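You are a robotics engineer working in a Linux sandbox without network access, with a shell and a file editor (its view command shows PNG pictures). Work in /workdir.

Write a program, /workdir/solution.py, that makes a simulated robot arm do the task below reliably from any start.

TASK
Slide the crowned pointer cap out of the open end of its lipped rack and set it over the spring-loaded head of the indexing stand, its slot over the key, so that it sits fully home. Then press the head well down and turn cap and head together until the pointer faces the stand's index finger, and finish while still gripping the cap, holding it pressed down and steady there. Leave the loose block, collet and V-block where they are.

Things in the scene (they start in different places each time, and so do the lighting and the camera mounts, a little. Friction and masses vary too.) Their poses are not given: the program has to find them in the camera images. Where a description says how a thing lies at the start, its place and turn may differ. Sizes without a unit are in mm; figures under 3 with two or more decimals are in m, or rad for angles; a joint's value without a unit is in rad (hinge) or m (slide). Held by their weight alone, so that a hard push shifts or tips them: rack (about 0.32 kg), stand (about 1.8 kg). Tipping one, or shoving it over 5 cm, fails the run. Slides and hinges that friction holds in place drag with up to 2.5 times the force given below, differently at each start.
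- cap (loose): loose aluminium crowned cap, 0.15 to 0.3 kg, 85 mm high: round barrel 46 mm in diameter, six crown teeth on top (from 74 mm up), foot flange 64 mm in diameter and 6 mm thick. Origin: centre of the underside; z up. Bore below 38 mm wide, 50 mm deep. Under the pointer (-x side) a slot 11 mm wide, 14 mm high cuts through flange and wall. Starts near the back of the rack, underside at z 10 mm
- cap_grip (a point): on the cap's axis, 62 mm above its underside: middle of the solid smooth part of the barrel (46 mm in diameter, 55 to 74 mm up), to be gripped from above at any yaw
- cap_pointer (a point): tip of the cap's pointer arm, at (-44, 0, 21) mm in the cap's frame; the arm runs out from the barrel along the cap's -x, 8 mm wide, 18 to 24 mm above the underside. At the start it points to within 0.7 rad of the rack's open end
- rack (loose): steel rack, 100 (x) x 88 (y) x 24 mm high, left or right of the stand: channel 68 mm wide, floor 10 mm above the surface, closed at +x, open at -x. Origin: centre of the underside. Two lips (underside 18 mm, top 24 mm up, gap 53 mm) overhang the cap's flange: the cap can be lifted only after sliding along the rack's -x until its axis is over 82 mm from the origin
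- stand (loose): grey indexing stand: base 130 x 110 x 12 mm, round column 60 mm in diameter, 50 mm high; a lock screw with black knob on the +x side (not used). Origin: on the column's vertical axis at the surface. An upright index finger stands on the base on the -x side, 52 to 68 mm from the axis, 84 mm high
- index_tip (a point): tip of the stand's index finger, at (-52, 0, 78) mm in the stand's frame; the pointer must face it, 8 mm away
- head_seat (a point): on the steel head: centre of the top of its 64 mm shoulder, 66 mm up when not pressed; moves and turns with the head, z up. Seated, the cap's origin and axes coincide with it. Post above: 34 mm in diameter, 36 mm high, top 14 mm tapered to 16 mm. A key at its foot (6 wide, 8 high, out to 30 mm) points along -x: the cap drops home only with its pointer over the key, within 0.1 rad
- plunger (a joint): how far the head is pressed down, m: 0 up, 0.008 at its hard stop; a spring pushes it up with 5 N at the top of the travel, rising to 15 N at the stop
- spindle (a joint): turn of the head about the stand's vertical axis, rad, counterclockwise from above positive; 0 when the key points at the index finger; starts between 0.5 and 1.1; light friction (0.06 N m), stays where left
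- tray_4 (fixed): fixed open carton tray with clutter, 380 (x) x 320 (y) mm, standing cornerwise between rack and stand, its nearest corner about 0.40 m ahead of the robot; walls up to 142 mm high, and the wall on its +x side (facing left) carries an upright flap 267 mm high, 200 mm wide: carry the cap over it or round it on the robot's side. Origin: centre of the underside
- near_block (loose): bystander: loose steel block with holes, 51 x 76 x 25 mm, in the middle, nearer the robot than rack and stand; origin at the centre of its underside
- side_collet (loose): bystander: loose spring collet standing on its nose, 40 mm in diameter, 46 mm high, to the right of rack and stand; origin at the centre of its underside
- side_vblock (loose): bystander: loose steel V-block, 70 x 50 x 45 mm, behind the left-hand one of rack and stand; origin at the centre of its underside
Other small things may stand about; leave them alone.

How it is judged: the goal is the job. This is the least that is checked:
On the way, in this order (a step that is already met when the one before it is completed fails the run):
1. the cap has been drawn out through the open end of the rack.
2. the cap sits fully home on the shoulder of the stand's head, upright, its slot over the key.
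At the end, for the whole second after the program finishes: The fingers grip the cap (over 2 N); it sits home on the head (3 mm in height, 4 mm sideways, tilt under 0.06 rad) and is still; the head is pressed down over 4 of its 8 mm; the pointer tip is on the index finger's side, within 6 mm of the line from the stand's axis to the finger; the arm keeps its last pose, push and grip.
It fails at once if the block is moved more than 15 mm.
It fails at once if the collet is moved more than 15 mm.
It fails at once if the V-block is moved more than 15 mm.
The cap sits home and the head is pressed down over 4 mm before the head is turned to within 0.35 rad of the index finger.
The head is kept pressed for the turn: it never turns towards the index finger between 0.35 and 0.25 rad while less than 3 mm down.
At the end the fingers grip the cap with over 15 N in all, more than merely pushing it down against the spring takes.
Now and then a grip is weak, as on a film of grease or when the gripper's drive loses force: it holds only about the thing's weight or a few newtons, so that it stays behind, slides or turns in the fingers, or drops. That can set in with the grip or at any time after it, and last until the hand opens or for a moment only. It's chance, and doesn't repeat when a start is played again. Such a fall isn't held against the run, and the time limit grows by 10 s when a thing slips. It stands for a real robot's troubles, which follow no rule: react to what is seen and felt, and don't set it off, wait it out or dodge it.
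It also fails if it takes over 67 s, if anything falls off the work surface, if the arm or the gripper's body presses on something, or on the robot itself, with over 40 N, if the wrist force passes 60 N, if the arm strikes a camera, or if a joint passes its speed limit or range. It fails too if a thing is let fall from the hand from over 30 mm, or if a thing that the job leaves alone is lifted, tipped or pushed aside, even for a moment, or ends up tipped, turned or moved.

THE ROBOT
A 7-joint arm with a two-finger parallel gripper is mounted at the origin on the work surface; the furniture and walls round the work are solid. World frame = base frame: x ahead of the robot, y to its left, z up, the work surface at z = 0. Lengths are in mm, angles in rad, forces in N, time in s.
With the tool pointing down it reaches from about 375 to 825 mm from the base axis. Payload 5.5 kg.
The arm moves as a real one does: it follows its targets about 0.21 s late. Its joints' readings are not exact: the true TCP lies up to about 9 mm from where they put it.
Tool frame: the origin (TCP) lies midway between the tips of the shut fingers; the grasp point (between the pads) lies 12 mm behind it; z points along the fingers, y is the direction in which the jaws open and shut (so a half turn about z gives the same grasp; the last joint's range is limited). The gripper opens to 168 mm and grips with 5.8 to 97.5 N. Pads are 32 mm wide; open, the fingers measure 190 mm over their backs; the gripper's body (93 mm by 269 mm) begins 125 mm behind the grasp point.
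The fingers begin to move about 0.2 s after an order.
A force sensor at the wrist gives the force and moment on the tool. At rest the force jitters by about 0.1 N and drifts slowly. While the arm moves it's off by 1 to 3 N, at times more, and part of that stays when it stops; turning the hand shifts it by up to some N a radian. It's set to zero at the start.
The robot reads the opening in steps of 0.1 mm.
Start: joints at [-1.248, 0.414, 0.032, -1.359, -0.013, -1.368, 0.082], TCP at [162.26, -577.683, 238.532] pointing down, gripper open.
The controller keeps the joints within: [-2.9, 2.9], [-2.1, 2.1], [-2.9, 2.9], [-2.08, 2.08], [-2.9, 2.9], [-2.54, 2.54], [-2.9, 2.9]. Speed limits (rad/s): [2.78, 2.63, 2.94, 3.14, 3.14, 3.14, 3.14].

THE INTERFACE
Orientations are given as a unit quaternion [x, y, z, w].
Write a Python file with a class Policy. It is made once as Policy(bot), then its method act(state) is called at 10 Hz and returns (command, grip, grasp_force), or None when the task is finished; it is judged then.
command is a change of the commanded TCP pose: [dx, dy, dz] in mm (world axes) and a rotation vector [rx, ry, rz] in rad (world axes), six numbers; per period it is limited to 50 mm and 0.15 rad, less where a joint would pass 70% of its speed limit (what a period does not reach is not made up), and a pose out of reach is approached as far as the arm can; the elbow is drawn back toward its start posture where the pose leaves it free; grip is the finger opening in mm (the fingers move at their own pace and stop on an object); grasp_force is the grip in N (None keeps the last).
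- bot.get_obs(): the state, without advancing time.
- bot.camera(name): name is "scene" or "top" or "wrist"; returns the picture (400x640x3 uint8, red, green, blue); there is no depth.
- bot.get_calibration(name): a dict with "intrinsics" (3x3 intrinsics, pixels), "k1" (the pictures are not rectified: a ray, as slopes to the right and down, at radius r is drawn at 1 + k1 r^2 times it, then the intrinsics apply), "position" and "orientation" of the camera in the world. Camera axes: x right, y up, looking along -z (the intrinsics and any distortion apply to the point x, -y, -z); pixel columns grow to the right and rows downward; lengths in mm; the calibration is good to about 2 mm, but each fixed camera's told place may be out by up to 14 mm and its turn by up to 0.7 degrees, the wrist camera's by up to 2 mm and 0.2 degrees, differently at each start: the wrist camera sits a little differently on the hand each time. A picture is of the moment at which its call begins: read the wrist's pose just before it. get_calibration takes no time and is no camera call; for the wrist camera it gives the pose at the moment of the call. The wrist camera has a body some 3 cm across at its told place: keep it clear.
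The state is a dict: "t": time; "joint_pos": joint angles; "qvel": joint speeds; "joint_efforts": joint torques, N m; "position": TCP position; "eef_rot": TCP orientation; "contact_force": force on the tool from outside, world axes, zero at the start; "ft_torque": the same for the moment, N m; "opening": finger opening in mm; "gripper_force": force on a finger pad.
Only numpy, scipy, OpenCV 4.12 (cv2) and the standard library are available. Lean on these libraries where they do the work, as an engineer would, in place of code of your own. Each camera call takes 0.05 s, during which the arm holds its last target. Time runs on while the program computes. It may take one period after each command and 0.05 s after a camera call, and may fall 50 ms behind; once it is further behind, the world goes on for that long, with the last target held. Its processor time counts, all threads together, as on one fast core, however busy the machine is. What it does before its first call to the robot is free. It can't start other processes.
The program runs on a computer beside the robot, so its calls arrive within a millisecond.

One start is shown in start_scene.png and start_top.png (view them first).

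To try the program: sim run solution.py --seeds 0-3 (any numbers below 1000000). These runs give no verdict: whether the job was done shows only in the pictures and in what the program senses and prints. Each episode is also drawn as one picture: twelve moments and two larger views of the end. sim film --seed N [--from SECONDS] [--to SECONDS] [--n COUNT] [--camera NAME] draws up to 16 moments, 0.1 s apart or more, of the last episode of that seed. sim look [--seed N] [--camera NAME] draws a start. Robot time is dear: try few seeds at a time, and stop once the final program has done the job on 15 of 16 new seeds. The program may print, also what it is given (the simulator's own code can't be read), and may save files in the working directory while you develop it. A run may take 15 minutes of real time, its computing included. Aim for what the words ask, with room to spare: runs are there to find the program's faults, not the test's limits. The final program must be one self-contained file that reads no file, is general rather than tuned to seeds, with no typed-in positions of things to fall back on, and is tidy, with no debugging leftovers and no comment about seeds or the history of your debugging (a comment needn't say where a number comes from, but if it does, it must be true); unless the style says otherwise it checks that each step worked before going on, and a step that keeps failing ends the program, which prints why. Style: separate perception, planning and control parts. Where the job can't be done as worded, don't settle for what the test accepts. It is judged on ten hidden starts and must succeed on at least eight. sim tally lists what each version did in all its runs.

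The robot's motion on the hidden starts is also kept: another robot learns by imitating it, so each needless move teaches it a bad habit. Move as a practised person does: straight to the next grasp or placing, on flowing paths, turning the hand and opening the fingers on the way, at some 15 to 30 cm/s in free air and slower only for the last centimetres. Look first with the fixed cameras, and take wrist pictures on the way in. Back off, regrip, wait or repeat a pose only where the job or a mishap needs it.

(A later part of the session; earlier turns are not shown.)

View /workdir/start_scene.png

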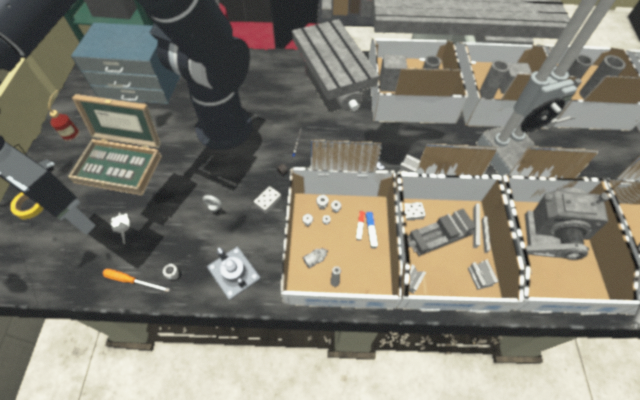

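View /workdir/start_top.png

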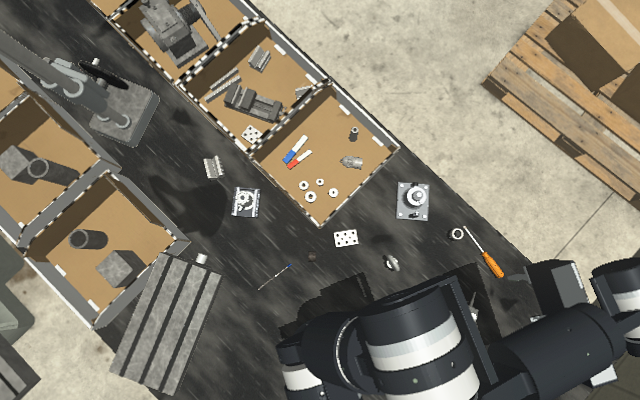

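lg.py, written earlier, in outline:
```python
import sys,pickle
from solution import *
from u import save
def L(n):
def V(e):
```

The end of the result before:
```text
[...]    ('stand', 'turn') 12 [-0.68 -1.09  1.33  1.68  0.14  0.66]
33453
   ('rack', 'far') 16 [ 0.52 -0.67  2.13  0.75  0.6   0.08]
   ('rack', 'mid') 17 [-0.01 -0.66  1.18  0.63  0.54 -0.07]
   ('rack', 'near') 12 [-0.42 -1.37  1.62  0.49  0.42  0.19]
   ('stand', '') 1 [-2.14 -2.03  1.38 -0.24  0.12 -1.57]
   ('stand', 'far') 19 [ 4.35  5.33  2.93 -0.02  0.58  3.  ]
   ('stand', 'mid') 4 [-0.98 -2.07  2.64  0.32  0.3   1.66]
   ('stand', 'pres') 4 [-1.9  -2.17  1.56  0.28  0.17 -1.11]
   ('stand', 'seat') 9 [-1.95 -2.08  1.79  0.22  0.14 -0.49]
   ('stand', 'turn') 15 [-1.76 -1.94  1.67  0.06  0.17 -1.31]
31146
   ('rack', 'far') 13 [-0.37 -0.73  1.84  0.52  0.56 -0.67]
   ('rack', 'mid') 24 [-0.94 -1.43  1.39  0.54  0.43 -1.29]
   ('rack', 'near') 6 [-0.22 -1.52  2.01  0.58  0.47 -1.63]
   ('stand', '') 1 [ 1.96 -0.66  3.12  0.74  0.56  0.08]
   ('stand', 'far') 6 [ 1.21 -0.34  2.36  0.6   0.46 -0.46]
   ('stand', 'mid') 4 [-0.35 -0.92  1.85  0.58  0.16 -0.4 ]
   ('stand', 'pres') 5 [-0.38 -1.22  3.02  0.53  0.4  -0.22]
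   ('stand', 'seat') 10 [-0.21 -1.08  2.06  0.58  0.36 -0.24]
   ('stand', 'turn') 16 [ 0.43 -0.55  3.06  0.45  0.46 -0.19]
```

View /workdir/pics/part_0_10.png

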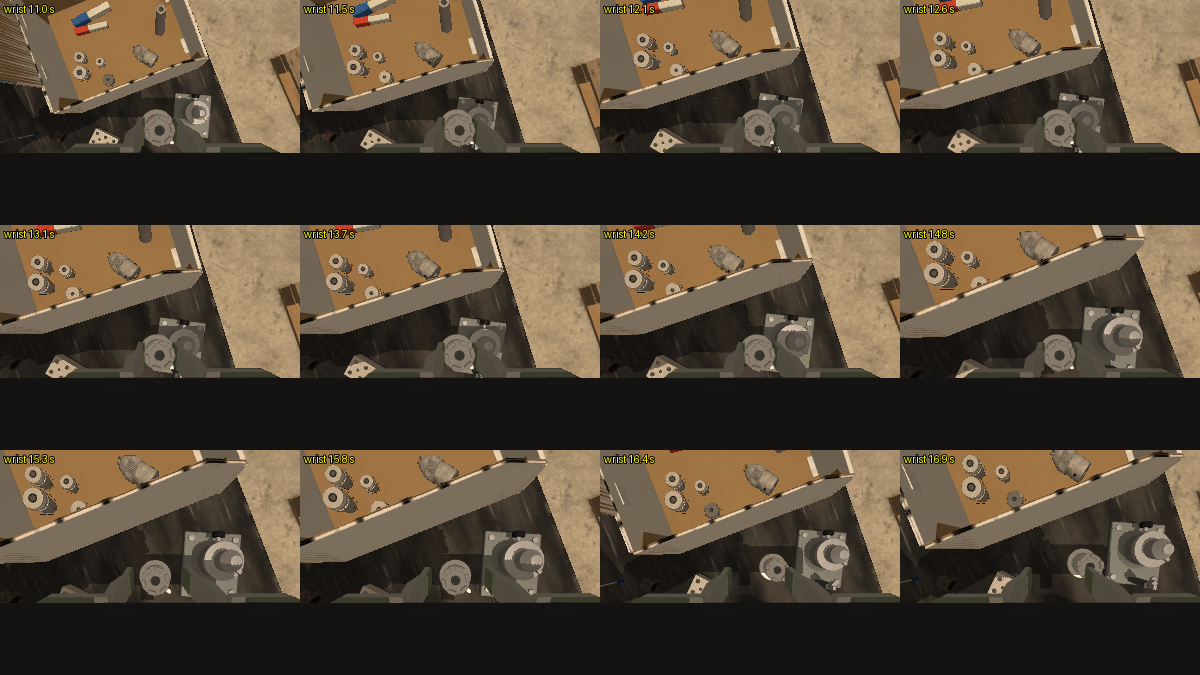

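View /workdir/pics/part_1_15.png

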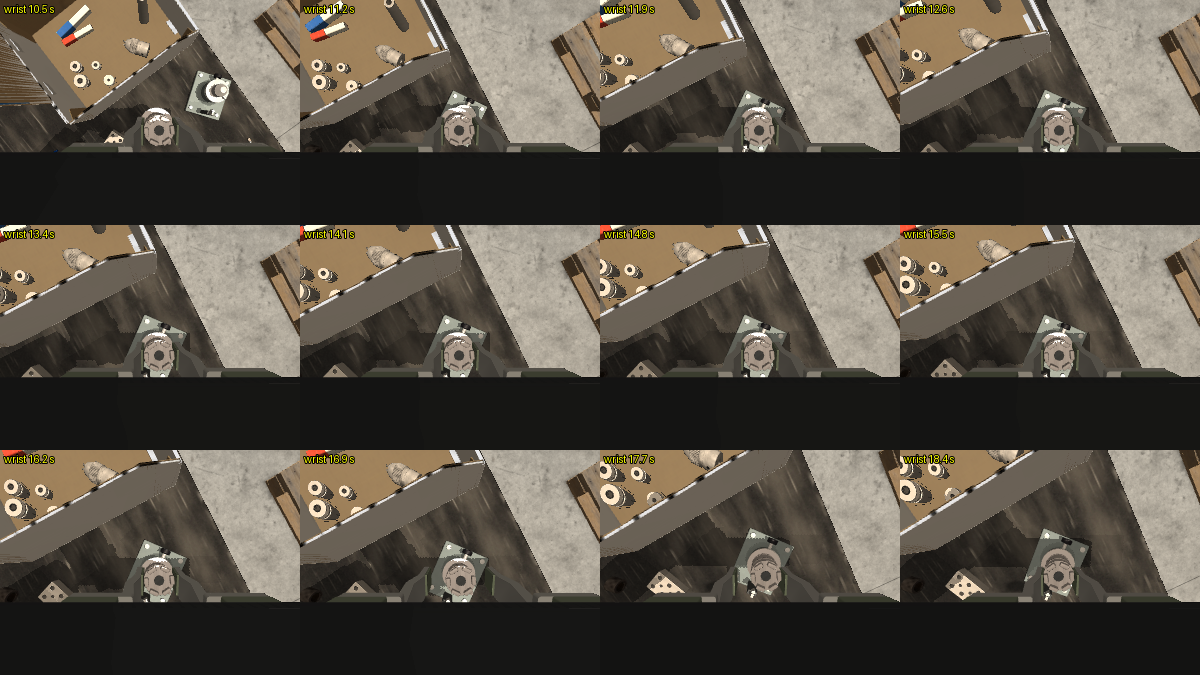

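```bash
cd /workdir; cat > t8.py <<'E'
from lg import *
A=[]
for n in (32398,31413,30802,31184,33510,31003,33453,31146,33830,31570,33001,31016):
    log=L(n)
    D=np.array([np.linalg.norm(wrist_point(e['hand'])-SHOULDER) for e in log]);q=np.array([e['st']['joint_pos'] for e in log]);Dt=np.array([np.linalg.norm(wrist_point(e['target'])-SHOULDER) for e in log])
    i=q[:,3].argmin();print(n,'t',log[i]['st']['t'],log[i]['note'],q[i],D[i].round(),Dt.min().round(),'enderr',log[-1]['target']-log[-1]['hand'])
    A+=list(np.c_[D,q[:,3],q[:,2]])
A=np.array(A);A=A[A[:,1]<-1.9];c=np.linalg.lstsq(np.c_[A[:,1]+2.05,A[:,2],np.ones(len(A))],A[:,0],rcond=None);print(c[0],np.sqrt(c[1]/len(A)),A[:,2].min(),A[:,2].max())
E
python3 t8.py; sim run dev.py --seeds 10; sim run dev.py --seeds 15
```

```text
32398 t 3.1667 pick/follow [-0.25 -0.1   0.33 -2.02  0.11 -1.24  1.15] 496.0 494.0 enderr [ 0.99  1.17  1.79 -0.    0.  ]
31413 t 8.2833 seat/follow [ 0.29 -0.12 -0.   -2.06 -0.16 -1.18 -1.62] 471.0 466.0 enderr [-0.88  1.39  0.73 -0.    0.  ]
30802 t 3.0417 pick/follow [-0.   -0.16  0.11 -2.07  0.02 -1.23  0.62] 468.0 466.0 enderr [ 0.13  1.68  1.48 -0.    0.  ]
31184 t 7.5417 seat/follow [ 0.56 -0.22 -0.11 -2.06 -0.33 -1.24  1.48] 471.0 466.0 enderr [-0.38 -0.37 -0.18 -0.01  0.  ]
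33510 t 9.0917 seat/follow [ 0.05 -0.09  0.1  -2.02  0.01 -1.2   1.19] 486.0 479.0 enderr [-0.46  0.66  0.22 -0.    0.  ]
31003 t 7.3833 seat/follow [ 0.03 -0.11  0.15 -2.04  0.02 -1.2   0.91] 484.0 477.0 enderr [-1.73 -0.54 -0.42 -0.    0.  ]
33453 t 3.025 pick/follow [-0.06 -0.14  0.15 -2.06  0.02 -1.21  0.81] 472.0 470.0 enderr [-0.23  2.2   1.94 -0.    0.  ]
31146 t 7.2083 seat/follow [-0.06 -0.06  0.2  -1.99  0.04 -1.24  0.56] 503.0 485.0 enderr [-1.14  0.52 -1.41 -0.    0.  ]
33830 t 7.2 seat/follow [ 0.32 -0.25 -0.01 -2.06 -0.17 -1.2   0.95] 471.0 465.0 enderr [-0.25  0.81  0.6  -0.01  0.  ]
31570 t 2.925 pick/follow [-0.13 -0.13  0.21 -2.06  0.03 -1.21  1.34] 475.0 474.0 enderr [ 0.16 -1.15  2.1   0.01  0.  ]
33001 t 7.2583 seat/follow [ 0.05 -0.09  0.13 -2.02  0.01 -1.2   1.56] 489.0 481.0 enderr [-1.79 -0.5  -0.53 -0.    0.  ]
31016 t 3.0083 pick/follow [-0.11 -0.13  0.2  -2.06  0.03 -1.21  1.34] 474.0 473.0 enderr [-0.57  1.92  1.67 -0.    0.  ]
[339.94  59.9  471.14] [4.7] -0.39102817341577845 0.49264195637681973
seed 10: stopped at 16.72 s: the force at the wrist passed 60 N (16.72 s, 0.26 s of it while the program computed)
  peaks (forces smoothed over 0.04 s; joint_speed as a share of its limit): {'wrist_N': 92.68, 'joint_speed': 0.51}
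  printed:
    plan [-0.81  0.2  35.41]
    log d/r32468.pkl
    13.6 s: the head's spring is not felt.
    plan [ 0.5   0.15 40.59]
    16.7 s: the hand ran into something.
seed 10 drawn, picture: /workdir/pics/film_37_10.png
1 run
seed 15: stopped at 18.37 s: the force at the wrist passed 60 N (18.37 s, 0.3 s of it while the program computed)
  peaks (forces smoothed over 0.04 s; joint_speed as a share of its limit): {'wrist_N': 64.71, 'joint_speed': 0.51}
  printed:
    plan [-0.75  0.15 36.39]
    log d/r31936.pkl
    15.9 s: the head does not go down.
    plan [ 0.31  0.   64.45]
    17.9 s: the cap slides in the fingers.
seed 15 drawn, picture: /workdir/pics/film_38_15.png
1 run
```

```bash
cd /workdir; python3 - <<'E'
from lg import *
for n in (32468,31936):
    log=L(n);print(n)
    for a,b,e in zip(log[1:],log[2:],log[3:]):
        if 1.5<e['st']['t']<4.2 or 7.5<e['st']['t']<12: print('%.2f'%e['st']['t'],e['st']['joint_pos'],np.linalg.norm(wrist_point(e['hand'])-SHOULDER).round(),np.linalg.norm(wrist_point(e['target'])-SHOULDER).round(),e['hand']-(a['target']*.6+b['target']*.4), Rotation.from_quat(e['st']['eef_rot']).as_euler('ZYX')[1:])
E
python3 lg.py 31936 11.8 19
```

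```text
32468
1.64 [-0.9   0.02  0.03 -1.85 -0.02 -1.22  0.29] 535.0 498.0 [ -8.01 -22.19   1.46  -0.02   0.01] [-0.06 -3.14]
1.79 [-0.84 -0.05  0.05 -1.91 -0.02 -1.21  0.36] 515.0 484.0 [ -7.89 -22.22   1.32  -0.02   0.01] [-0.07 -3.14]
1.94 [-0.77 -0.11  0.09 -1.97 -0.02 -1.2   0.43] 498.0 474.0 [ -8.   -22.79   1.09  -0.02   0.01] [-0.08 -3.14]
2.09 [-0.69 -0.16  0.12 -2.02 -0.02 -1.2   0.52] 484.0 468.0 [ -7.97 -23.14   1.14  -0.02   0.01] [-0.09 -3.14]
2.24 [-0.59 -0.2   0.14 -2.05 -0.03 -1.2   0.62] 474.0 465.0 [ -7.95 -24.08   1.4   -0.02   0.01] [-0.1  -3.14]
2.39 [-0.43 -0.22  0.12 -2.07 -0.05 -1.2   0.74] 468.0 466.0 [ -6.09 -24.08   1.73  -0.02   0.01] [-0.12 -3.14]
2.54 [-0.24 -0.22  0.07 -2.07 -0.08 -1.2   0.86] 466.0 466.0 [ -5.62 -26.7    1.85  -0.02   0.01] [-0.13 -3.13]
2.69 [-0.05 -0.22  0.03 -2.07 -0.11 -1.2   0.99] 465.0 465.0 [ -4.   -27.08   2.78  -0.02   0.01] [-0.14 -3.13]
2.84 [ 0.12 -0.21  0.01 -2.07 -0.13 -1.2   1.12] 464.0 467.0 [ -1.97 -27.05   3.08  -0.02   0.01] [-0.15 -3.13]
2.99 [ 0.29 -0.2  -0.02 -2.07 -0.15 -1.2   1.24] 464.0 477.0 [ -1.09 -26.84   3.54  -0.02   0.01] [-0.15 -3.13]
3.14 [ 0.41 -0.18 -0.02 -2.07 -0.17 -1.2   1.35] 463.0 494.0 [ -6.89 -27.48   3.76  -0.02   0.  ] [-0.16 -3.14]
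3.29 [ 0.47 -0.14  0.01 -2.06 -0.18 -1.19  1.43] 472.0 516.0 [-12.86 -26.9    6.04  -0.01   0.  ] [-0.17 -3.14]
3.44 [ 0.49 -0.07  0.05 -2.02 -0.19 -1.17  1.48] 488.0 541.0 [-17.71 -25.68   8.49  -0.01   0.  ] [-0.18 -3.14]
3.59 [ 0.51  0.01  0.07 -1.97 -0.2  -1.14  1.52] 508.0 568.0 [-20.26 -25.87   9.46  -0.01   0.  ] [-0.18 -3.14]
3.74 [ 0.51  0.09  0.09 -1.91 -0.21 -1.13  1.55] 532.0 597.0 [-20.9  -26.11   9.74  -0.01   0.  ] [-0.18 -3.14]
3.89 [ 0.52  0.18  0.11 -1.84 -0.23 -1.12  1.58] 558.0 627.0 [-20.86 -26.14  10.05  -0.01   0.  ] [-0.19 -3.14]
4.04 [ 0.53  0.26  0.13 -1.77 -0.25 -1.11  1.6 ] 587.0 655.0 [-20.2  -25.61  10.35  -0.01   0.  ] [-0.19 -3.14]
4.19 [ 0.54  0.34  0.14 -1.68 -0.27 -1.12  1.62] 618.0 671.0 [-17.54 -22.95  10.71  -0.01   0.  ] [-0.19 -3.13]
7.64 [ 0.79  0.51 -0.01 -1.75 -0.25 -0.9   1.76] 581.0 586.0 [-0.4  -4.85  0.44 -0.   -0.  ] [-0.2  -3.14]
7.79 [ 0.8   0.5  -0.01 -1.75 -0.25 -0.9   1.76] 581.0 591.0 [-0.95 -5.19 -1.93 -0.01  0.  ] [-0.2  -3.14]
7.94 [ 0.8   0.5  -0.01 -1.75 -0.24 -0.92  1.75] 580.0 600.0 [-2.76 -6.46 -7.62 -0.    0.  ] [-0.2   3.14]
8.09 [ 0.8   0.48 -0.02 -1.73 -0.24 -0.95  1.74] 586.0 600.0 [ -1.89  -5.47 -12.89  -0.     0.  ] [-0.2   3.14]
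8.24 [ 0.8   0.44 -0.02 -1.71 -0.23 -1.    1.72] 594.0 585.0 [  0.31  -1.58 -15.9   -0.01   0.  ] [-0.2  -3.14]
8.39 [ 0.8   0.4  -0.02 -1.71 -0.22 -1.04  1.68] 596.0 558.0 [  3.65   6.83 -14.02  -0.02  -0.  ] [-0.2  -3.14]
8.54 [ 0.8   0.33 -0.03 -1.74 -0.22 -1.06  1.6 ] 586.0 532.0 [ 8.17 15.68 -9.88 -0.03  0.  ] [-0.2  -3.13]
8.69 [ 0.79  0.24 -0.04 -1.8  -0.21 -1.07  1.49] 563.0 511.0 [ 9.85 18.36 -7.7  -0.05  0.  ] [-0.2  -3.14]
8.84 [ 0.78  0.15 -0.06 -1.87 -0.21 -1.07  1.36] 539.0 493.0 [10.44 18.31 -5.95 -0.05  0.  ] [-0.2  -3.14]
8.99 [ 0.77  0.06 -0.09 -1.92 -0.2  -1.08  1.22] 518.0 480.0 [10.82 18.17 -5.47 -0.05  0.  ] [-0.2  -3.14]
9.14 [ 0.76 -0.03 -0.12 -1.96 -0.19 -1.1   1.08] 499.0 470.0 [11.26 18.22 -5.51 -0.05 -0.  ] [-0.2  -3.14]
9.29 [ 0.76 -0.12 -0.17 -1.99 -0.19 -1.13  0.92] 486.0 465.0 [10.86 18.49 -4.28 -0.05  0.  ] [-0.21 -3.14]
9.44 [ 0.76 -0.19 -0.23 -2.   -0.19 -1.17  0.75] 476.0 463.0 [ 8.88 19.83 -1.41 -0.05  0.  ] [-0.21 -3.14]
9.59 [ 0.75 -0.24 -0.31 -2.01 -0.18 -1.19  0.56] 470.0 467.0 [ 5.34 21.23  1.28 -0.05  0.  ] [-0.21 -3.14]
9.74 [ 0.75 -0.26 -0.42 -2.   -0.17 -1.2   0.35] 464.0 478.0 [-0.11 21.66  1.3  -0.05  0.  ] [-0.2  -3.14]
9.89 [ 0.75 -0.25 -0.55 -1.96 -0.15 -1.19  0.13] 466.0 494.0 [-7.08 21.96  3.59 -0.06  0.  ] [-0.2  -3.13]
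10.04 [ 0.77 -0.18 -0.69 -1.91 -0.08 -1.17 -0.08] 471.0 514.0 [-16.2   27.27   5.02  -0.05  -0.  ] [-0.2  -3.12]
10.19 [ 0.75 -0.07 -0.82 -1.86  0.03 -1.16 -0.3 ] 476.0 537.0 [-29.39  40.13   7.12  -0.06   0.  ] [-0.19 -3.11]
10.34 [ 0.68  0.06 -0.89 -1.8   0.17 -1.15 -0.52] 485.0 563.0 [-41.13  53.9   12.09  -0.07   0.  ] [-0.18 -3.11]
10.49 [ 0.53  0.18 -0.89 -1.74  0.29 -1.16 -0.74] 503.0 591.0 [-45.45  60.51  17.56  -0.09   0.  ] [-0.19 -3.12]
10.64 [ 0.35  0.28 -0.85 -1.68  0.37 -1.18 -0.92] 524.0 621.0 [-47.73  61.18  20.04  -0.1    0.  ] [-0.18 -3.13]
10.79 [ 0.18  0.35 -0.77 -1.61  0.43 -1.2  -1.06] 548.0 645.0 [-47.31  61.49  20.61  -0.1    0.  ] [-0.18 -3.13]
10.94 [ 0.04  0.42 -0.69 -1.54  0.46 -1.22 -1.17] 575.0 655.0 [-45.71  59.09  21.    -0.1   -0.  ] [-0.18 -3.13]
11.09 [-0.07  0.47 -0.63 -1.48  0.47 -1.22 -1.24] 596.0 653.0 [-42.01  53.25  20.77  -0.09   0.  ] [-0.18 -3.13]
11.24 [-0.13  0.51 -0.58 -1.45  0.47 -1.22 -1.28] 605.0 647.0 [-39.19  48.23  20.48  -0.08   0.  ] [-0.18 -3.13]
11.39 [-0.17  0.52 -0.55 -1.45  0.47 -1.2  -1.3 ] 607.0 642.0 [-33.03  44.62  21.7   -0.08   0.  ] [-0.19 -3.13]
11.54 [-0.19  0.53 -0.52 -1.47  0.47 -1.17 -1.31] 602.0 639.0 [-31.5   43.96  20.08  -0.07  -0.  ] [-0.19 -3.13]
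11.69 [-0.2   0.53 -0.5  -1.49  0.46 -1.15 -1.31] 595.0 637.0 [-32.66  43.49  17.14  -0.07  -0.  ] [-0.18 -3.12]
11.84 [-0.22  0.53 -0.47 -1.51  0.45 -1.12 -1.31] 590.0 635.0 [-33.16  42.72  14.45  -0.07   0.  ] [-0.18 -3.12]
11.99 [-0.23  0.53 -0.45 -1.52  0.45 -1.11 -1.31] 588.0 634.0 [-33.56  42.21  11.92  -0.07   0.  ] [-0.18 -3.12]
31936
1.55 [-0.98  0.09  0.02 -1.77 -0.01 -1.24  0.21] 561.0 518.0 [ -8.69 -23.11   1.87  -0.02   0.  ] [-0.04 -3.14]
1.70 [-0.91  0.03  0.03 -1.85 -0.01 -1.22  0.26] 538.0 500.0 [ -7.96 -22.22   1.77  -0.02   0.  ] [-0.05 -3.14]
1.85 [-0.85 -0.03  0.05 -1.91 -0.01 -1.21  0.32] 519.0 486.0 [ -7.85 -22.28   1.65  -0.02   0.  ] [-0.05 -3.14]
2.00 [-0.78 -0.09  0.08 -1.96 -0.01 -1.21  0.39] 501.0 476.0 [ -7.93 -22.8    1.44  -0.02   0.  ] [-0.06 -3.14]
2.15 [-0.7  -0.14  0.12 -2.01 -0.01 -1.21  0.47] 487.0 469.0 [ -8.05 -23.38   1.53  -0.02   0.  ] [-0.07 -3.14]
2.30 [-0.61 -0.18  0.14 -2.04 -0.01 -1.2   0.56] 477.0 467.0 [ -8.   -23.76   1.61  -0.03   0.  ] [-0.08 -3.14]
2.45 [-0.48 -0.2   0.14 -2.06 -0.02 -1.2   0.66] 470.0 466.0 [ -7.42 -24.     1.86  -0.02   0.  ] [-0.09 -3.14]
2.60 [-0.3  -0.2   0.1  -2.07 -0.05 -1.2   0.77] 466.0 466.0 [ -7.22 -25.21   2.    -0.02   0.  ] [-0.1  -3.14]
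2.75 [-0.13 -0.2   0.07 -2.07 -0.07 -1.2   0.89] 466.0 465.0 [ -5.84 -25.61   3.05  -0.02   0.  ] [-0.1  -3.14]
2.90 [ 0.04 -0.2   0.04 -2.07 -0.09 -1.2   1.01] 465.0 468.0 [ -3.44 -25.75   3.26  -0.02   0.  ] [-0.11 -3.14]
3.05 [ 0.2  -0.19  0.02 -2.07 -0.11 -1.2   1.12] 464.0 477.0 [ -2.36 -25.8    3.47  -0.02   0.  ] [-0.12 -3.14]
3.20 [ 0.32 -0.17  0.02 -2.07 -0.12 -1.2   1.22] 465.0 494.0 [ -6.26 -26.24   3.5   -0.02   0.  ] [-0.12 -3.14]
3.35 [ 0.38 -0.14  0.06 -2.06 -0.12 -1.18  1.3 ] 473.0 516.0 [-11.86 -25.52   5.55  -0.01   0.  ] [-0.13 -3.14]
3.50 [ 0.4  -0.08  0.09 -2.02 -0.13 -1.16  1.36] 489.0 541.0 [-16.37 -24.38   7.96  -0.01   0.  ] [-0.14 -3.14]
3.65 [ 0.42 -0.    0.12 -1.98 -0.15 -1.14  1.4 ] 509.0 567.0 [-18.89 -24.47   8.89  -0.01   0.  ] [-0.14 -3.14]
3.80 [ 0.44  0.08  0.14 -1.92 -0.17 -1.12  1.44] 533.0 596.0 [-19.65 -24.67   9.19  -0.01   0.  ] [-0.14 -3.14]
3.95 [ 0.45  0.16  0.16 -1.85 -0.19 -1.12  1.48] 559.0 626.0 [-19.76 -24.78   9.5   -0.01   0.  ] [-0.14 -3.14]
4.10 [ 0.46  0.24  0.18 -1.77 -0.21 -1.12  1.5 ] 588.0 650.0 [-18.98 -24.11   9.86  -0.01   0.  ] [-0.15 -3.14]
7.55 [ 0.76  0.47  0.03 -1.79 -0.21 -0.89  1.67] 571.0 574.0 [ 0.16 -3.2   0.65 -0.   -0.  ] [-0.15 -3.14]
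7.70 [ 0.77  0.47  0.02 -1.79 -0.21 -0.89  1.67] 570.0 580.0 [-0.53 -3.59 -1.86 -0.   -0.  ] [-0.15 -3.14]
7.85 [ 0.77  0.46  0.02 -1.78 -0.2  -0.91  1.67] 570.0 589.0 [-2.18 -4.74 -7.64 -0.    0.  ] [-0.15  3.14]
8.00 [ 0.77  0.44  0.02 -1.76 -0.19 -0.94  1.66] 576.0 591.0 [ -1.22  -3.56 -12.77  -0.     0.  ] [-0.15  3.14]
8.15 [ 0.77  0.41  0.02 -1.74 -0.19 -1.    1.64] 585.0 577.0 [  0.8    0.37 -15.58  -0.01   0.  ] [-0.15 -3.14]
8.30 [ 0.77  0.36  0.01 -1.73 -0.18 -1.04  1.6 ] 587.0 553.0 [  3.37   8.96 -13.43  -0.01  -0.  ] [-0.15 -3.14]
8.45 [ 0.77  0.3   0.   -1.76 -0.17 -1.07  1.53] 580.0 529.0 [ 8.03 18.38 -8.52 -0.02  0.  ] [-0.15 -3.13]
8.60 [ 0.76  0.22 -0.02 -1.81 -0.16 -1.07  1.43] 559.0 510.0 [ 9.63 21.18 -6.18 -0.03  0.  ] [-0.15 -3.14]
8.75 [ 0.74  0.14 -0.04 -1.87 -0.16 -1.08  1.32] 537.0 493.0 [10.26 21.15 -4.54 -0.04  0.  ] [-0.15 -3.14]
8.90 [ 0.73  0.06 -0.07 -1.92 -0.15 -1.1   1.2 ] 517.0 479.0 [10.68 21.07 -4.12 -0.04 -0.  ] [-0.15 -3.14]
9.05 [ 0.72 -0.02 -0.11 -1.96 -0.14 -1.12  1.07] 500.0 470.0 [11.05 21.25 -4.1  -0.04  0.  ] [-0.15 -3.14]
9.20 [ 0.7  -0.09 -0.16 -1.99 -0.14 -1.15  0.93] 486.0 465.0 [10.45 21.59 -2.91 -0.04  0.  ] [-0.16 -3.14]
9.35 [ 0.69 -0.15 -0.22 -2.   -0.14 -1.17  0.78] 477.0 465.0 [ 8.22 23.   -0.64 -0.04  0.  ] [-0.16 -3.13]
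9.50 [ 0.67 -0.19 -0.29 -2.   -0.14 -1.19  0.61] 471.0 470.0 [ 5.1  23.73  1.11 -0.04  0.  ] [-0.16 -3.14]
9.65 [ 0.66 -0.2  -0.39 -1.99 -0.14 -1.19  0.42] 466.0 482.0 [-0.21 23.76  0.78 -0.04 -0.  ] [-0.15 -3.14]
9.80 [ 0.63 -0.17 -0.49 -1.96 -0.11 -1.19  0.21] 470.0 499.0 [-6.61 24.27  3.28 -0.03  0.  ] [-0.15 -3.13]
9.95 [ 0.6  -0.1  -0.6  -1.91 -0.04 -1.17 -0.  ] 478.0 520.0 [-12.67  26.5    5.01  -0.03   0.  ] [-0.15 -3.13]
10.10 [ 0.54  0.01 -0.69 -1.84  0.05 -1.15 -0.22] 491.0 543.0 [-18.92  31.24   6.99  -0.03   0.  ] [-0.15 -3.13]
10.25 [ 0.43  0.12 -0.73 -1.77  0.16 -1.15 -0.44] 508.0 570.0 [-21.95  34.95   9.26  -0.03   0.  ] [-0.15 -3.13]
10.40 [ 0.28  0.22 -0.72 -1.7   0.25 -1.15 -0.63] 533.0 598.0 [-21.11  31.85  11.27  -0.04   0.  ] [-0.15 -3.14]
10.55 [ 0.13  0.31 -0.67 -1.63  0.31 -1.16 -0.78] 559.0 629.0 [-20.69  31.12  11.85  -0.04   0.  ] [-0.15  3.14]
10.70 [-0.01  0.38 -0.61 -1.55  0.34 -1.18 -0.89] 587.0 656.0 [-20.26  30.76  12.3   -0.04  -0.  ] [-0.15  3.14]
10.85 [-0.13  0.45 -0.55 -1.47  0.36 -1.2  -0.98] 616.0 672.0 [-19.27  29.33  12.73  -0.04   0.  ] [-0.15  3.14]
11.00 [-0.23  0.51 -0.49 -1.39  0.37 -1.22 -1.05] 642.0 672.0 [-16.5   24.41  13.01  -0.04   0.  ] [-0.15  3.14]
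11.15 [-0.29  0.55 -0.44 -1.34  0.37 -1.23 -1.08] 658.0 667.0 [-12.61  17.53  13.23  -0.03  -0.  ] [-0.15  3.14]
11.30 [-0.33  0.57 -0.41 -1.34  0.37 -1.22 -1.1 ] 660.0 661.0 [-9.42 14.33 13.35 -0.02 -0.  ] [-0.15 -3.14]
11.45 [-0.34  0.58 -0.39 -1.35  0.36 -1.19 -1.11] 659.0 656.0 [-5.55 10.92 13.76 -0.02  0.  ] [-0.15  3.14]
11.60 [-0.35  0.58 -0.37 -1.37  0.36 -1.16 -1.11] 651.0 653.0 [-6.71 10.66 11.12 -0.01 -0.  ] [-0.15 -3.14]
11.75 [-0.36  0.59 -0.35 -1.39  0.35 -1.13 -1.11] 647.0 651.0 [-6.43  9.41  9.23 -0.02  0.  ] [-0.15 -3.14]
11.90 [-0.37  0.59 -0.34 -1.4   0.35 -1.11 -1.11] 645.0 650.0 [-6.25  8.49  7.49 -0.01 -0.  ] [-0.15  3.14]
77 11.90 seat/foll h 532.6 -345.7 152.2 0.32 |e 6.0 -8.3 -12.7 |F -2.1 -2.1 -1.5 |o45.2 g80 |H -2.1 2.3 -62.1 0.62 (-2.1 2.5 -62.1 0.62 s0.56)
78 12.05 seat/foll h 531.5 -344.6 146.0 0.32 |e 7.1 -9.3 -9.0 |F 0.3 -3.3 -0.9 |o45.2 g80 |H -2.1 2.3 -62.1 0.62 (-2.0 2.5 -62.1 0.62 s0.61)
79 12.20 seat/foll h 531.0 -344.5 141.5 0.32 |e 3.5 -4.8 -6.9 |F 1.1 -3.8 -0.4 |o45.2 g80 |S 529.0 -344.7 3.6 -0.13 k1.08 |H -2.1 2.3 -62.1 0.62 (-2.1 2.4 -62.1 0.62 s0.57)
80 12.35 seat/foll h 530.0 -343.9 137.8 0.32 |e 2.4 -3.2 -5.4 |F 1.5 -3.7 -1.0 |o45.2 g80 |S 528.2 -344.0 3.2 -0.12 k1.07 |H -2.1 2.3 -62.1 0.62 (-2.0 2.3 -62.1 0.62 s0.58)
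81 12.50 seat/foll h 526.8 -340.7 136.1 0.32 |e 3.9 -4.8 -5.8 |F 0.0 -3.5 -1.4 |o45.2 g80 |S 526.9 -342.9 3.0 -0.12 k1.07 |H -2.1 2.3 -62.1 0.62 (-2.0 2.3 -62.1 0.61 s0.58)
82 12.65 seat/foll h 525.0 -338.2 135.2 0.32 |e 5.1 -6.7 -6.7 |F 0.4 -4.0 -1.2 |o45.2 g80 |H -2.1 2.3 -62.1 0.62 (-2.1 2.4 -62.1 0.62 s0.54)
83 12.80 seat/foll h 523.5 -336.5 133.3 0.32 |e 3.2 -5.0 -6.9 |F 0.4 -3.4 -1.5 |o45.2 g80 |S 521.7 -337.8 2.8 -0.10 k1.06 |H -2.1 2.4 -62.1 0.62 (-2.0 2.4 -62.1 0.62 s0.57)
84 12.95 press h 522.5 -335.7 131.3 0.32 |e 0.8 -2.6 -5.2 |F 2.3 -5.1 2.3 |o45.2 g80 |S 520.5 -336.7 2.6 -0.10 k1.05 |H -2.1 2.4 -62.7 0.62 (-2.1 2.4 -62.1 0.62 s0.56)
85 13.10 press h 519.9 -333.2 129.7 0.32 |e 2.4 -4.0 -4.3 |F 1.4 -5.1 4.0 |o45.2 g80 |S 519.5 -335.7 2.4 -0.10 k1.05 |H -2.1 2.4 -62.7 0.62 (-2.2 2.4 -62.7 0.62 s0.55)
86 13.25 press h 516.9 -330.4 129.2 0.32 |e 5.3 -6.9 -3.9 |F 1.4 -5.0 4.9 |o45.2 g80 |H -2.1 2.4 -62.7 0.62 (-2.2 2.4 -62.7 0.62 s0.54)
87 13.40 press h 515.6 -328.9 128.9 0.32 |e 6.7 -8.3 -3.8 |F 1.0 -4.7 4.8 |o45.2 g80 |H -2.1 2.4 -62.7 0.62 (-2.2 2.4 -62.7 0.62 s0.53)
88 13.55 press h 515.3 -328.7 128.6 0.32 |e 0.4 -2.0 -3.6 |F 1.4 -4.9 5.2 |o45.2 g80 |S 513.0 -329.1 2.2 -0.09 k1.04 |H -2.1 2.4 -62.7 0.62 (-2.1 2.4 -62.7 0.62 s0.56)
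89 13.70 press h 514.7 -328.2 128.1 0.32 |e 0.5 -2.2 -3.4 |F 3.3 -7.2 5.2 |o45.2 g80 |S 512.5 -328.8 2.1 -0.09 k1.04 |H -2.1 2.4 -62.7 0.62 (-2.2 2.4 -62.7 0.62 s0.54)
90 13.85 press h 509.9 -323.8 127.9 0.31 |e 5.4 -6.5 -3.2 |F 0.7 -4.0 5.8 |o45.2 g80 |H -2.1 2.4 -62.7 0.62 (-2.1 2.4 -62.7 0.62 s0.55)
91 14.00 press h 508.6 -322.2 128.3 0.32 |e 1.1 -2.7 -3.3 |F 0.7 -5.3 5.8 |o45.2 g80 |S 507.0 -323.3 1.9 -0.09 k1.04 |H -2.1 2.4 -62.7 0.62 (-2.1 2.4 -62.7 0.62 s0.55)
92 14.15 press h 507.9 -321.4 127.9 0.32 |e 1.0 -2.7 -3.1 |F 3.0 -6.1 5.8 |o45.2 g80 |S 506.1 -322.6 1.9 -0.09 k1.04 |H -2.1 2.4 -62.7 0.62 (-2.1 2.4 -62.7 0.62 s0.54)
93 14.30 press h 503.8 -317.6 127.8 0.32 |e 5.1 -6.6 -3.0 |F 1.5 -4.6 6.0 |o45.2 g80 |H -2.1 2.4 -62.7 0.62 (-2.2 2.4 -62.7 0.62 s0.51)
94 14.45 press h 502.4 -316.0 128.3 0.32 |e 1.1 -2.7 -3.2 |F 1.4 -4.6 5.9 |o45.2 g80 |S 500.8 -317.2 1.8 -0.09 k1.04 |H -2.1 2.4 -62.7 0.62 (-2.1 2.4 -62.7 0.62 s0.55)
95 14.60 press h 501.6 -315.2 128.0 0.32 |e 1.1 -2.8 -3.1 |F 3.1 -6.4 5.8 |o45.2 g80 |S 499.9 -316.4 1.7 -0.09 k1.04 |H -2.1 2.4 -62.7 0.62 (-2.1 2.4 -62.7 0.62 s0.55)
96 14.75 press h 497.5 -311.6 127.9 0.32 |e 5.2 -6.4 -3.0 |F 1.1 -5.5 6.1 |o45.2 g80 |H -2.1 2.4 -62.7 0.62 (-2.1 2.4 -62.7 0.62 s0.55)
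97 14.90 press h 496.1 -309.9 128.3 0.32 |e 1.1 -2.8 -3.4 |F 1.0 -5.2 5.6 |o45.2 g80 |S 494.5 -311.1 1.6 -0.09 k1.04 |H -2.1 2.4 -62.7 0.62 (-2.1 2.4 -62.7 0.62 s0.54)
98 15.05 press h 495.3 -309.1 128.0 0.32 |e 1.0 -2.8 -3.0 |F 3.1 -6.5 6.2 |o45.2 g80 |S 493.6 -310.3 1.5 -0.09 k1.04 |H -2.1 2.4 -62.7 0.62 (-2.2 2.4 -62.7 0.62 s0.56)
99 15.20 press h 491.2 -305.5 127.9 0.32 |e 5.2 -6.4 -3.3 |F 1.5 -4.2 5.3 |o45.2 g80 |H -2.1 2.4 -62.7 0.62 (-2.2 2.4 -62.7 0.62 s0.54)
100 15.35 press h 489.8 -303.8 128.4 0.32 |e 1.2 -2.8 -3.4 |F 0.9 -5.2 5.7 |o45.2 g80 |S 488.2 -305.1 1.4 -0.09 k1.04 |H -2.1 2.4 -62.7 0.62 (-2.1 2.4 -62.7 0.62 s0.57)
101 15.50 press h 489.0 -303.0 127.9 0.32 |e 1.1 -2.9 -2.9 |F 2.6 -6.3 6.3 |o45.2 g80 |S 487.3 -304.3 1.4 -0.09 k1.04 |H -2.1 2.4 -62.7 0.62 (-2.1 2.4 -62.7 0.62 s0.55)
102 15.65 press h 484.8 -299.7 127.9 0.31 |e 5.3 -6.2 -3.2 |F 0.7 -3.7 5.5 |o45.2 g80 |H -2.1 2.4 -62.7 0.62 (-2.2 2.4 -62.7 0.62 s0.54)
103 15.80 press h 483.5 -297.9 128.4 0.32 |e 1.3 -2.9 -3.5 |F 0.4 -5.1 5.5 |o45.2 g80 |S 481.9 -299.3 1.3 -0.09 k1.04 |H -2.1 2.4 -62.7 0.62 (-2.1 2.4 -62.7 0.62 s0.56)
104 15.95 recover h 482.7 -297.0 127.9 0.32 |e 0.0 0.0 2.8 |F 2.5 -7.3 6.4 |o45.2 g80 |S 481.0 -298.4 1.2 -0.09 k1.04 |H -2.1 2.4 -62.7 0.62 (-2.1 2.4 -62.7 0.62 s0.54)
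105 16.10 recover/w h 478.0 -293.9 128.3 0.31 |e 4.7 -3.2 2.4 |F 1.2 -2.8 5.0 |o45.2 g80 |H -2.1 2.4 -62.7 0.62 (-2.2 2.4 -62.7 0.62 s0.54)
106 16.25 recover/w h 475.8 -291.6 132.1 0.30 |e 6.9 -5.5 -1.4 |F 0.1 -3.4 -3.2 |o45.2 g80 |H -2.1 2.4 -62.7 0.62 (-2.2 2.4 -62.7 0.62 s0.56)
107 16.40 recover/w h 474.8 -289.7 133.0 0.30 |e 7.9 -7.3 -2.3 |F -2.8 -0.5 0.3 |o58.6 g0 |S 473.0 -291.4 1.2 -0.10 k1.05
108 16.55 recover/w h 475.1 -287.8 132.7 0.30 |e 7.6 -9.2 -2.0 |F -2.5 -0.9 -0.3 |o85.0 g0 |S 472.6 -291.1 1.0 -0.10 k1.05 |C 472.6 -287.9 67.2 1.13
109 16.70 pick/foll h 475.8 -286.3 132.9 0.30 |e 5.3 -9.3 -2.2 |F -2.4 -1.2 0.3 |o87.8 g0 |S 472.5 -291.0 0.9 -0.10 k1.05 |C 472.5 -287.9 67.2 0.91
110 16.90 pick/foll h 475.4 -286.2 133.1 0.30 |e -1.5 -3.1 -2.7 |F -2.2 -1.4 -0.1 |o88.0 g0 |S 472.4 -291.0 0.8 -0.10 k1.05 |C 472.4 -287.9 67.2 0.91
111 17.05 pick/foll h 471.9 -286.0 132.9 0.30 |e 0.5 -1.9 -4.1 |F -2.3 -1.5 0.6 |o88.0 g0 |S 472.2 -290.9 0.8 -0.10 k1.05 |C 472.4 -287.9 67.2 0.91
112 17.20 pick/foll h 464.6 -282.2 132.9 0.29 |e 7.6 -5.6 -4.7 |F -5.1 -0.5 -0.9 |o88.0 g0 |S 472.0 -290.8 0.7 -0.10 k1.05 |C 472.2 -287.8 67.2 0.91
113 17.35 pick/wait h 464.3 -277.4 133.1 0.30 |e 7.9 -10.5 -4.9 |F -2.7 -0.7 0.6 |o88.0 g0 |S 472.1 -290.7 0.7 -0.10 k1.05 |C 472.6 -287.7 67.2 0.91
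114 17.50 pick/wait h 464.6 -276.2 131.1 0.30 |e 7.7 -11.6 -2.9 |F -1.9 -1.3 -0.5 |o88.0 g0 |S 472.2 -290.6 0.7 -0.10 k1.05 |C 472.8 -287.7 67.2 0.92
115 17.65 pick h 463.6 -278.0 130.7 0.30 |e 8.7 -9.9 -2.5 |F -1.9 -3.2 -0.4 |o74.5 g1 |S 472.3 -290.6 0.7 -0.10 k1.05 |C 472.9 -287.8 67.2 0.92
116 17.80 press h 464.0 -280.3 131.9 0.29 |e -0.8 -2.5 -4.8 |F -2.0 0.5 1.1 |o45.5 g79 |S 472.1 -289.9 0.7 -0.10 k1.05 |H 6.3 -9.5 -64.7 0.62
117 17.95 recover/s h 463.1 -279.3 131.5 0.29 |e 0.1 -3.4 -6.9 |F 2.2 -4.9 3.3 |o45.5 g79 |H 5.6 3.4 -64.7 0.63 (5.6 3.4 -64.7 0.63 s0.53)
118 18.10 recover/s h 456.8 -275.8 129.1 0.29 |e 6.4 -5.8 -19.5 |F 0.4 -2.7 5.3 |o45.5 g79 |H 5.6 3.4 -64.7 0.63 (5.3 3.2 -64.7 0.63 s0.53)
119 18.25 recover/s h 455.8 -275.1 126.7 0.29 |e 7.3 -5.4 -33.5 |F 0.6 -1.9 9.3 |o45.5 g79 |H 5.6 3.4 -64.7 0.63 (5.4 3.3 -64.7 0.62 s0.55)
```

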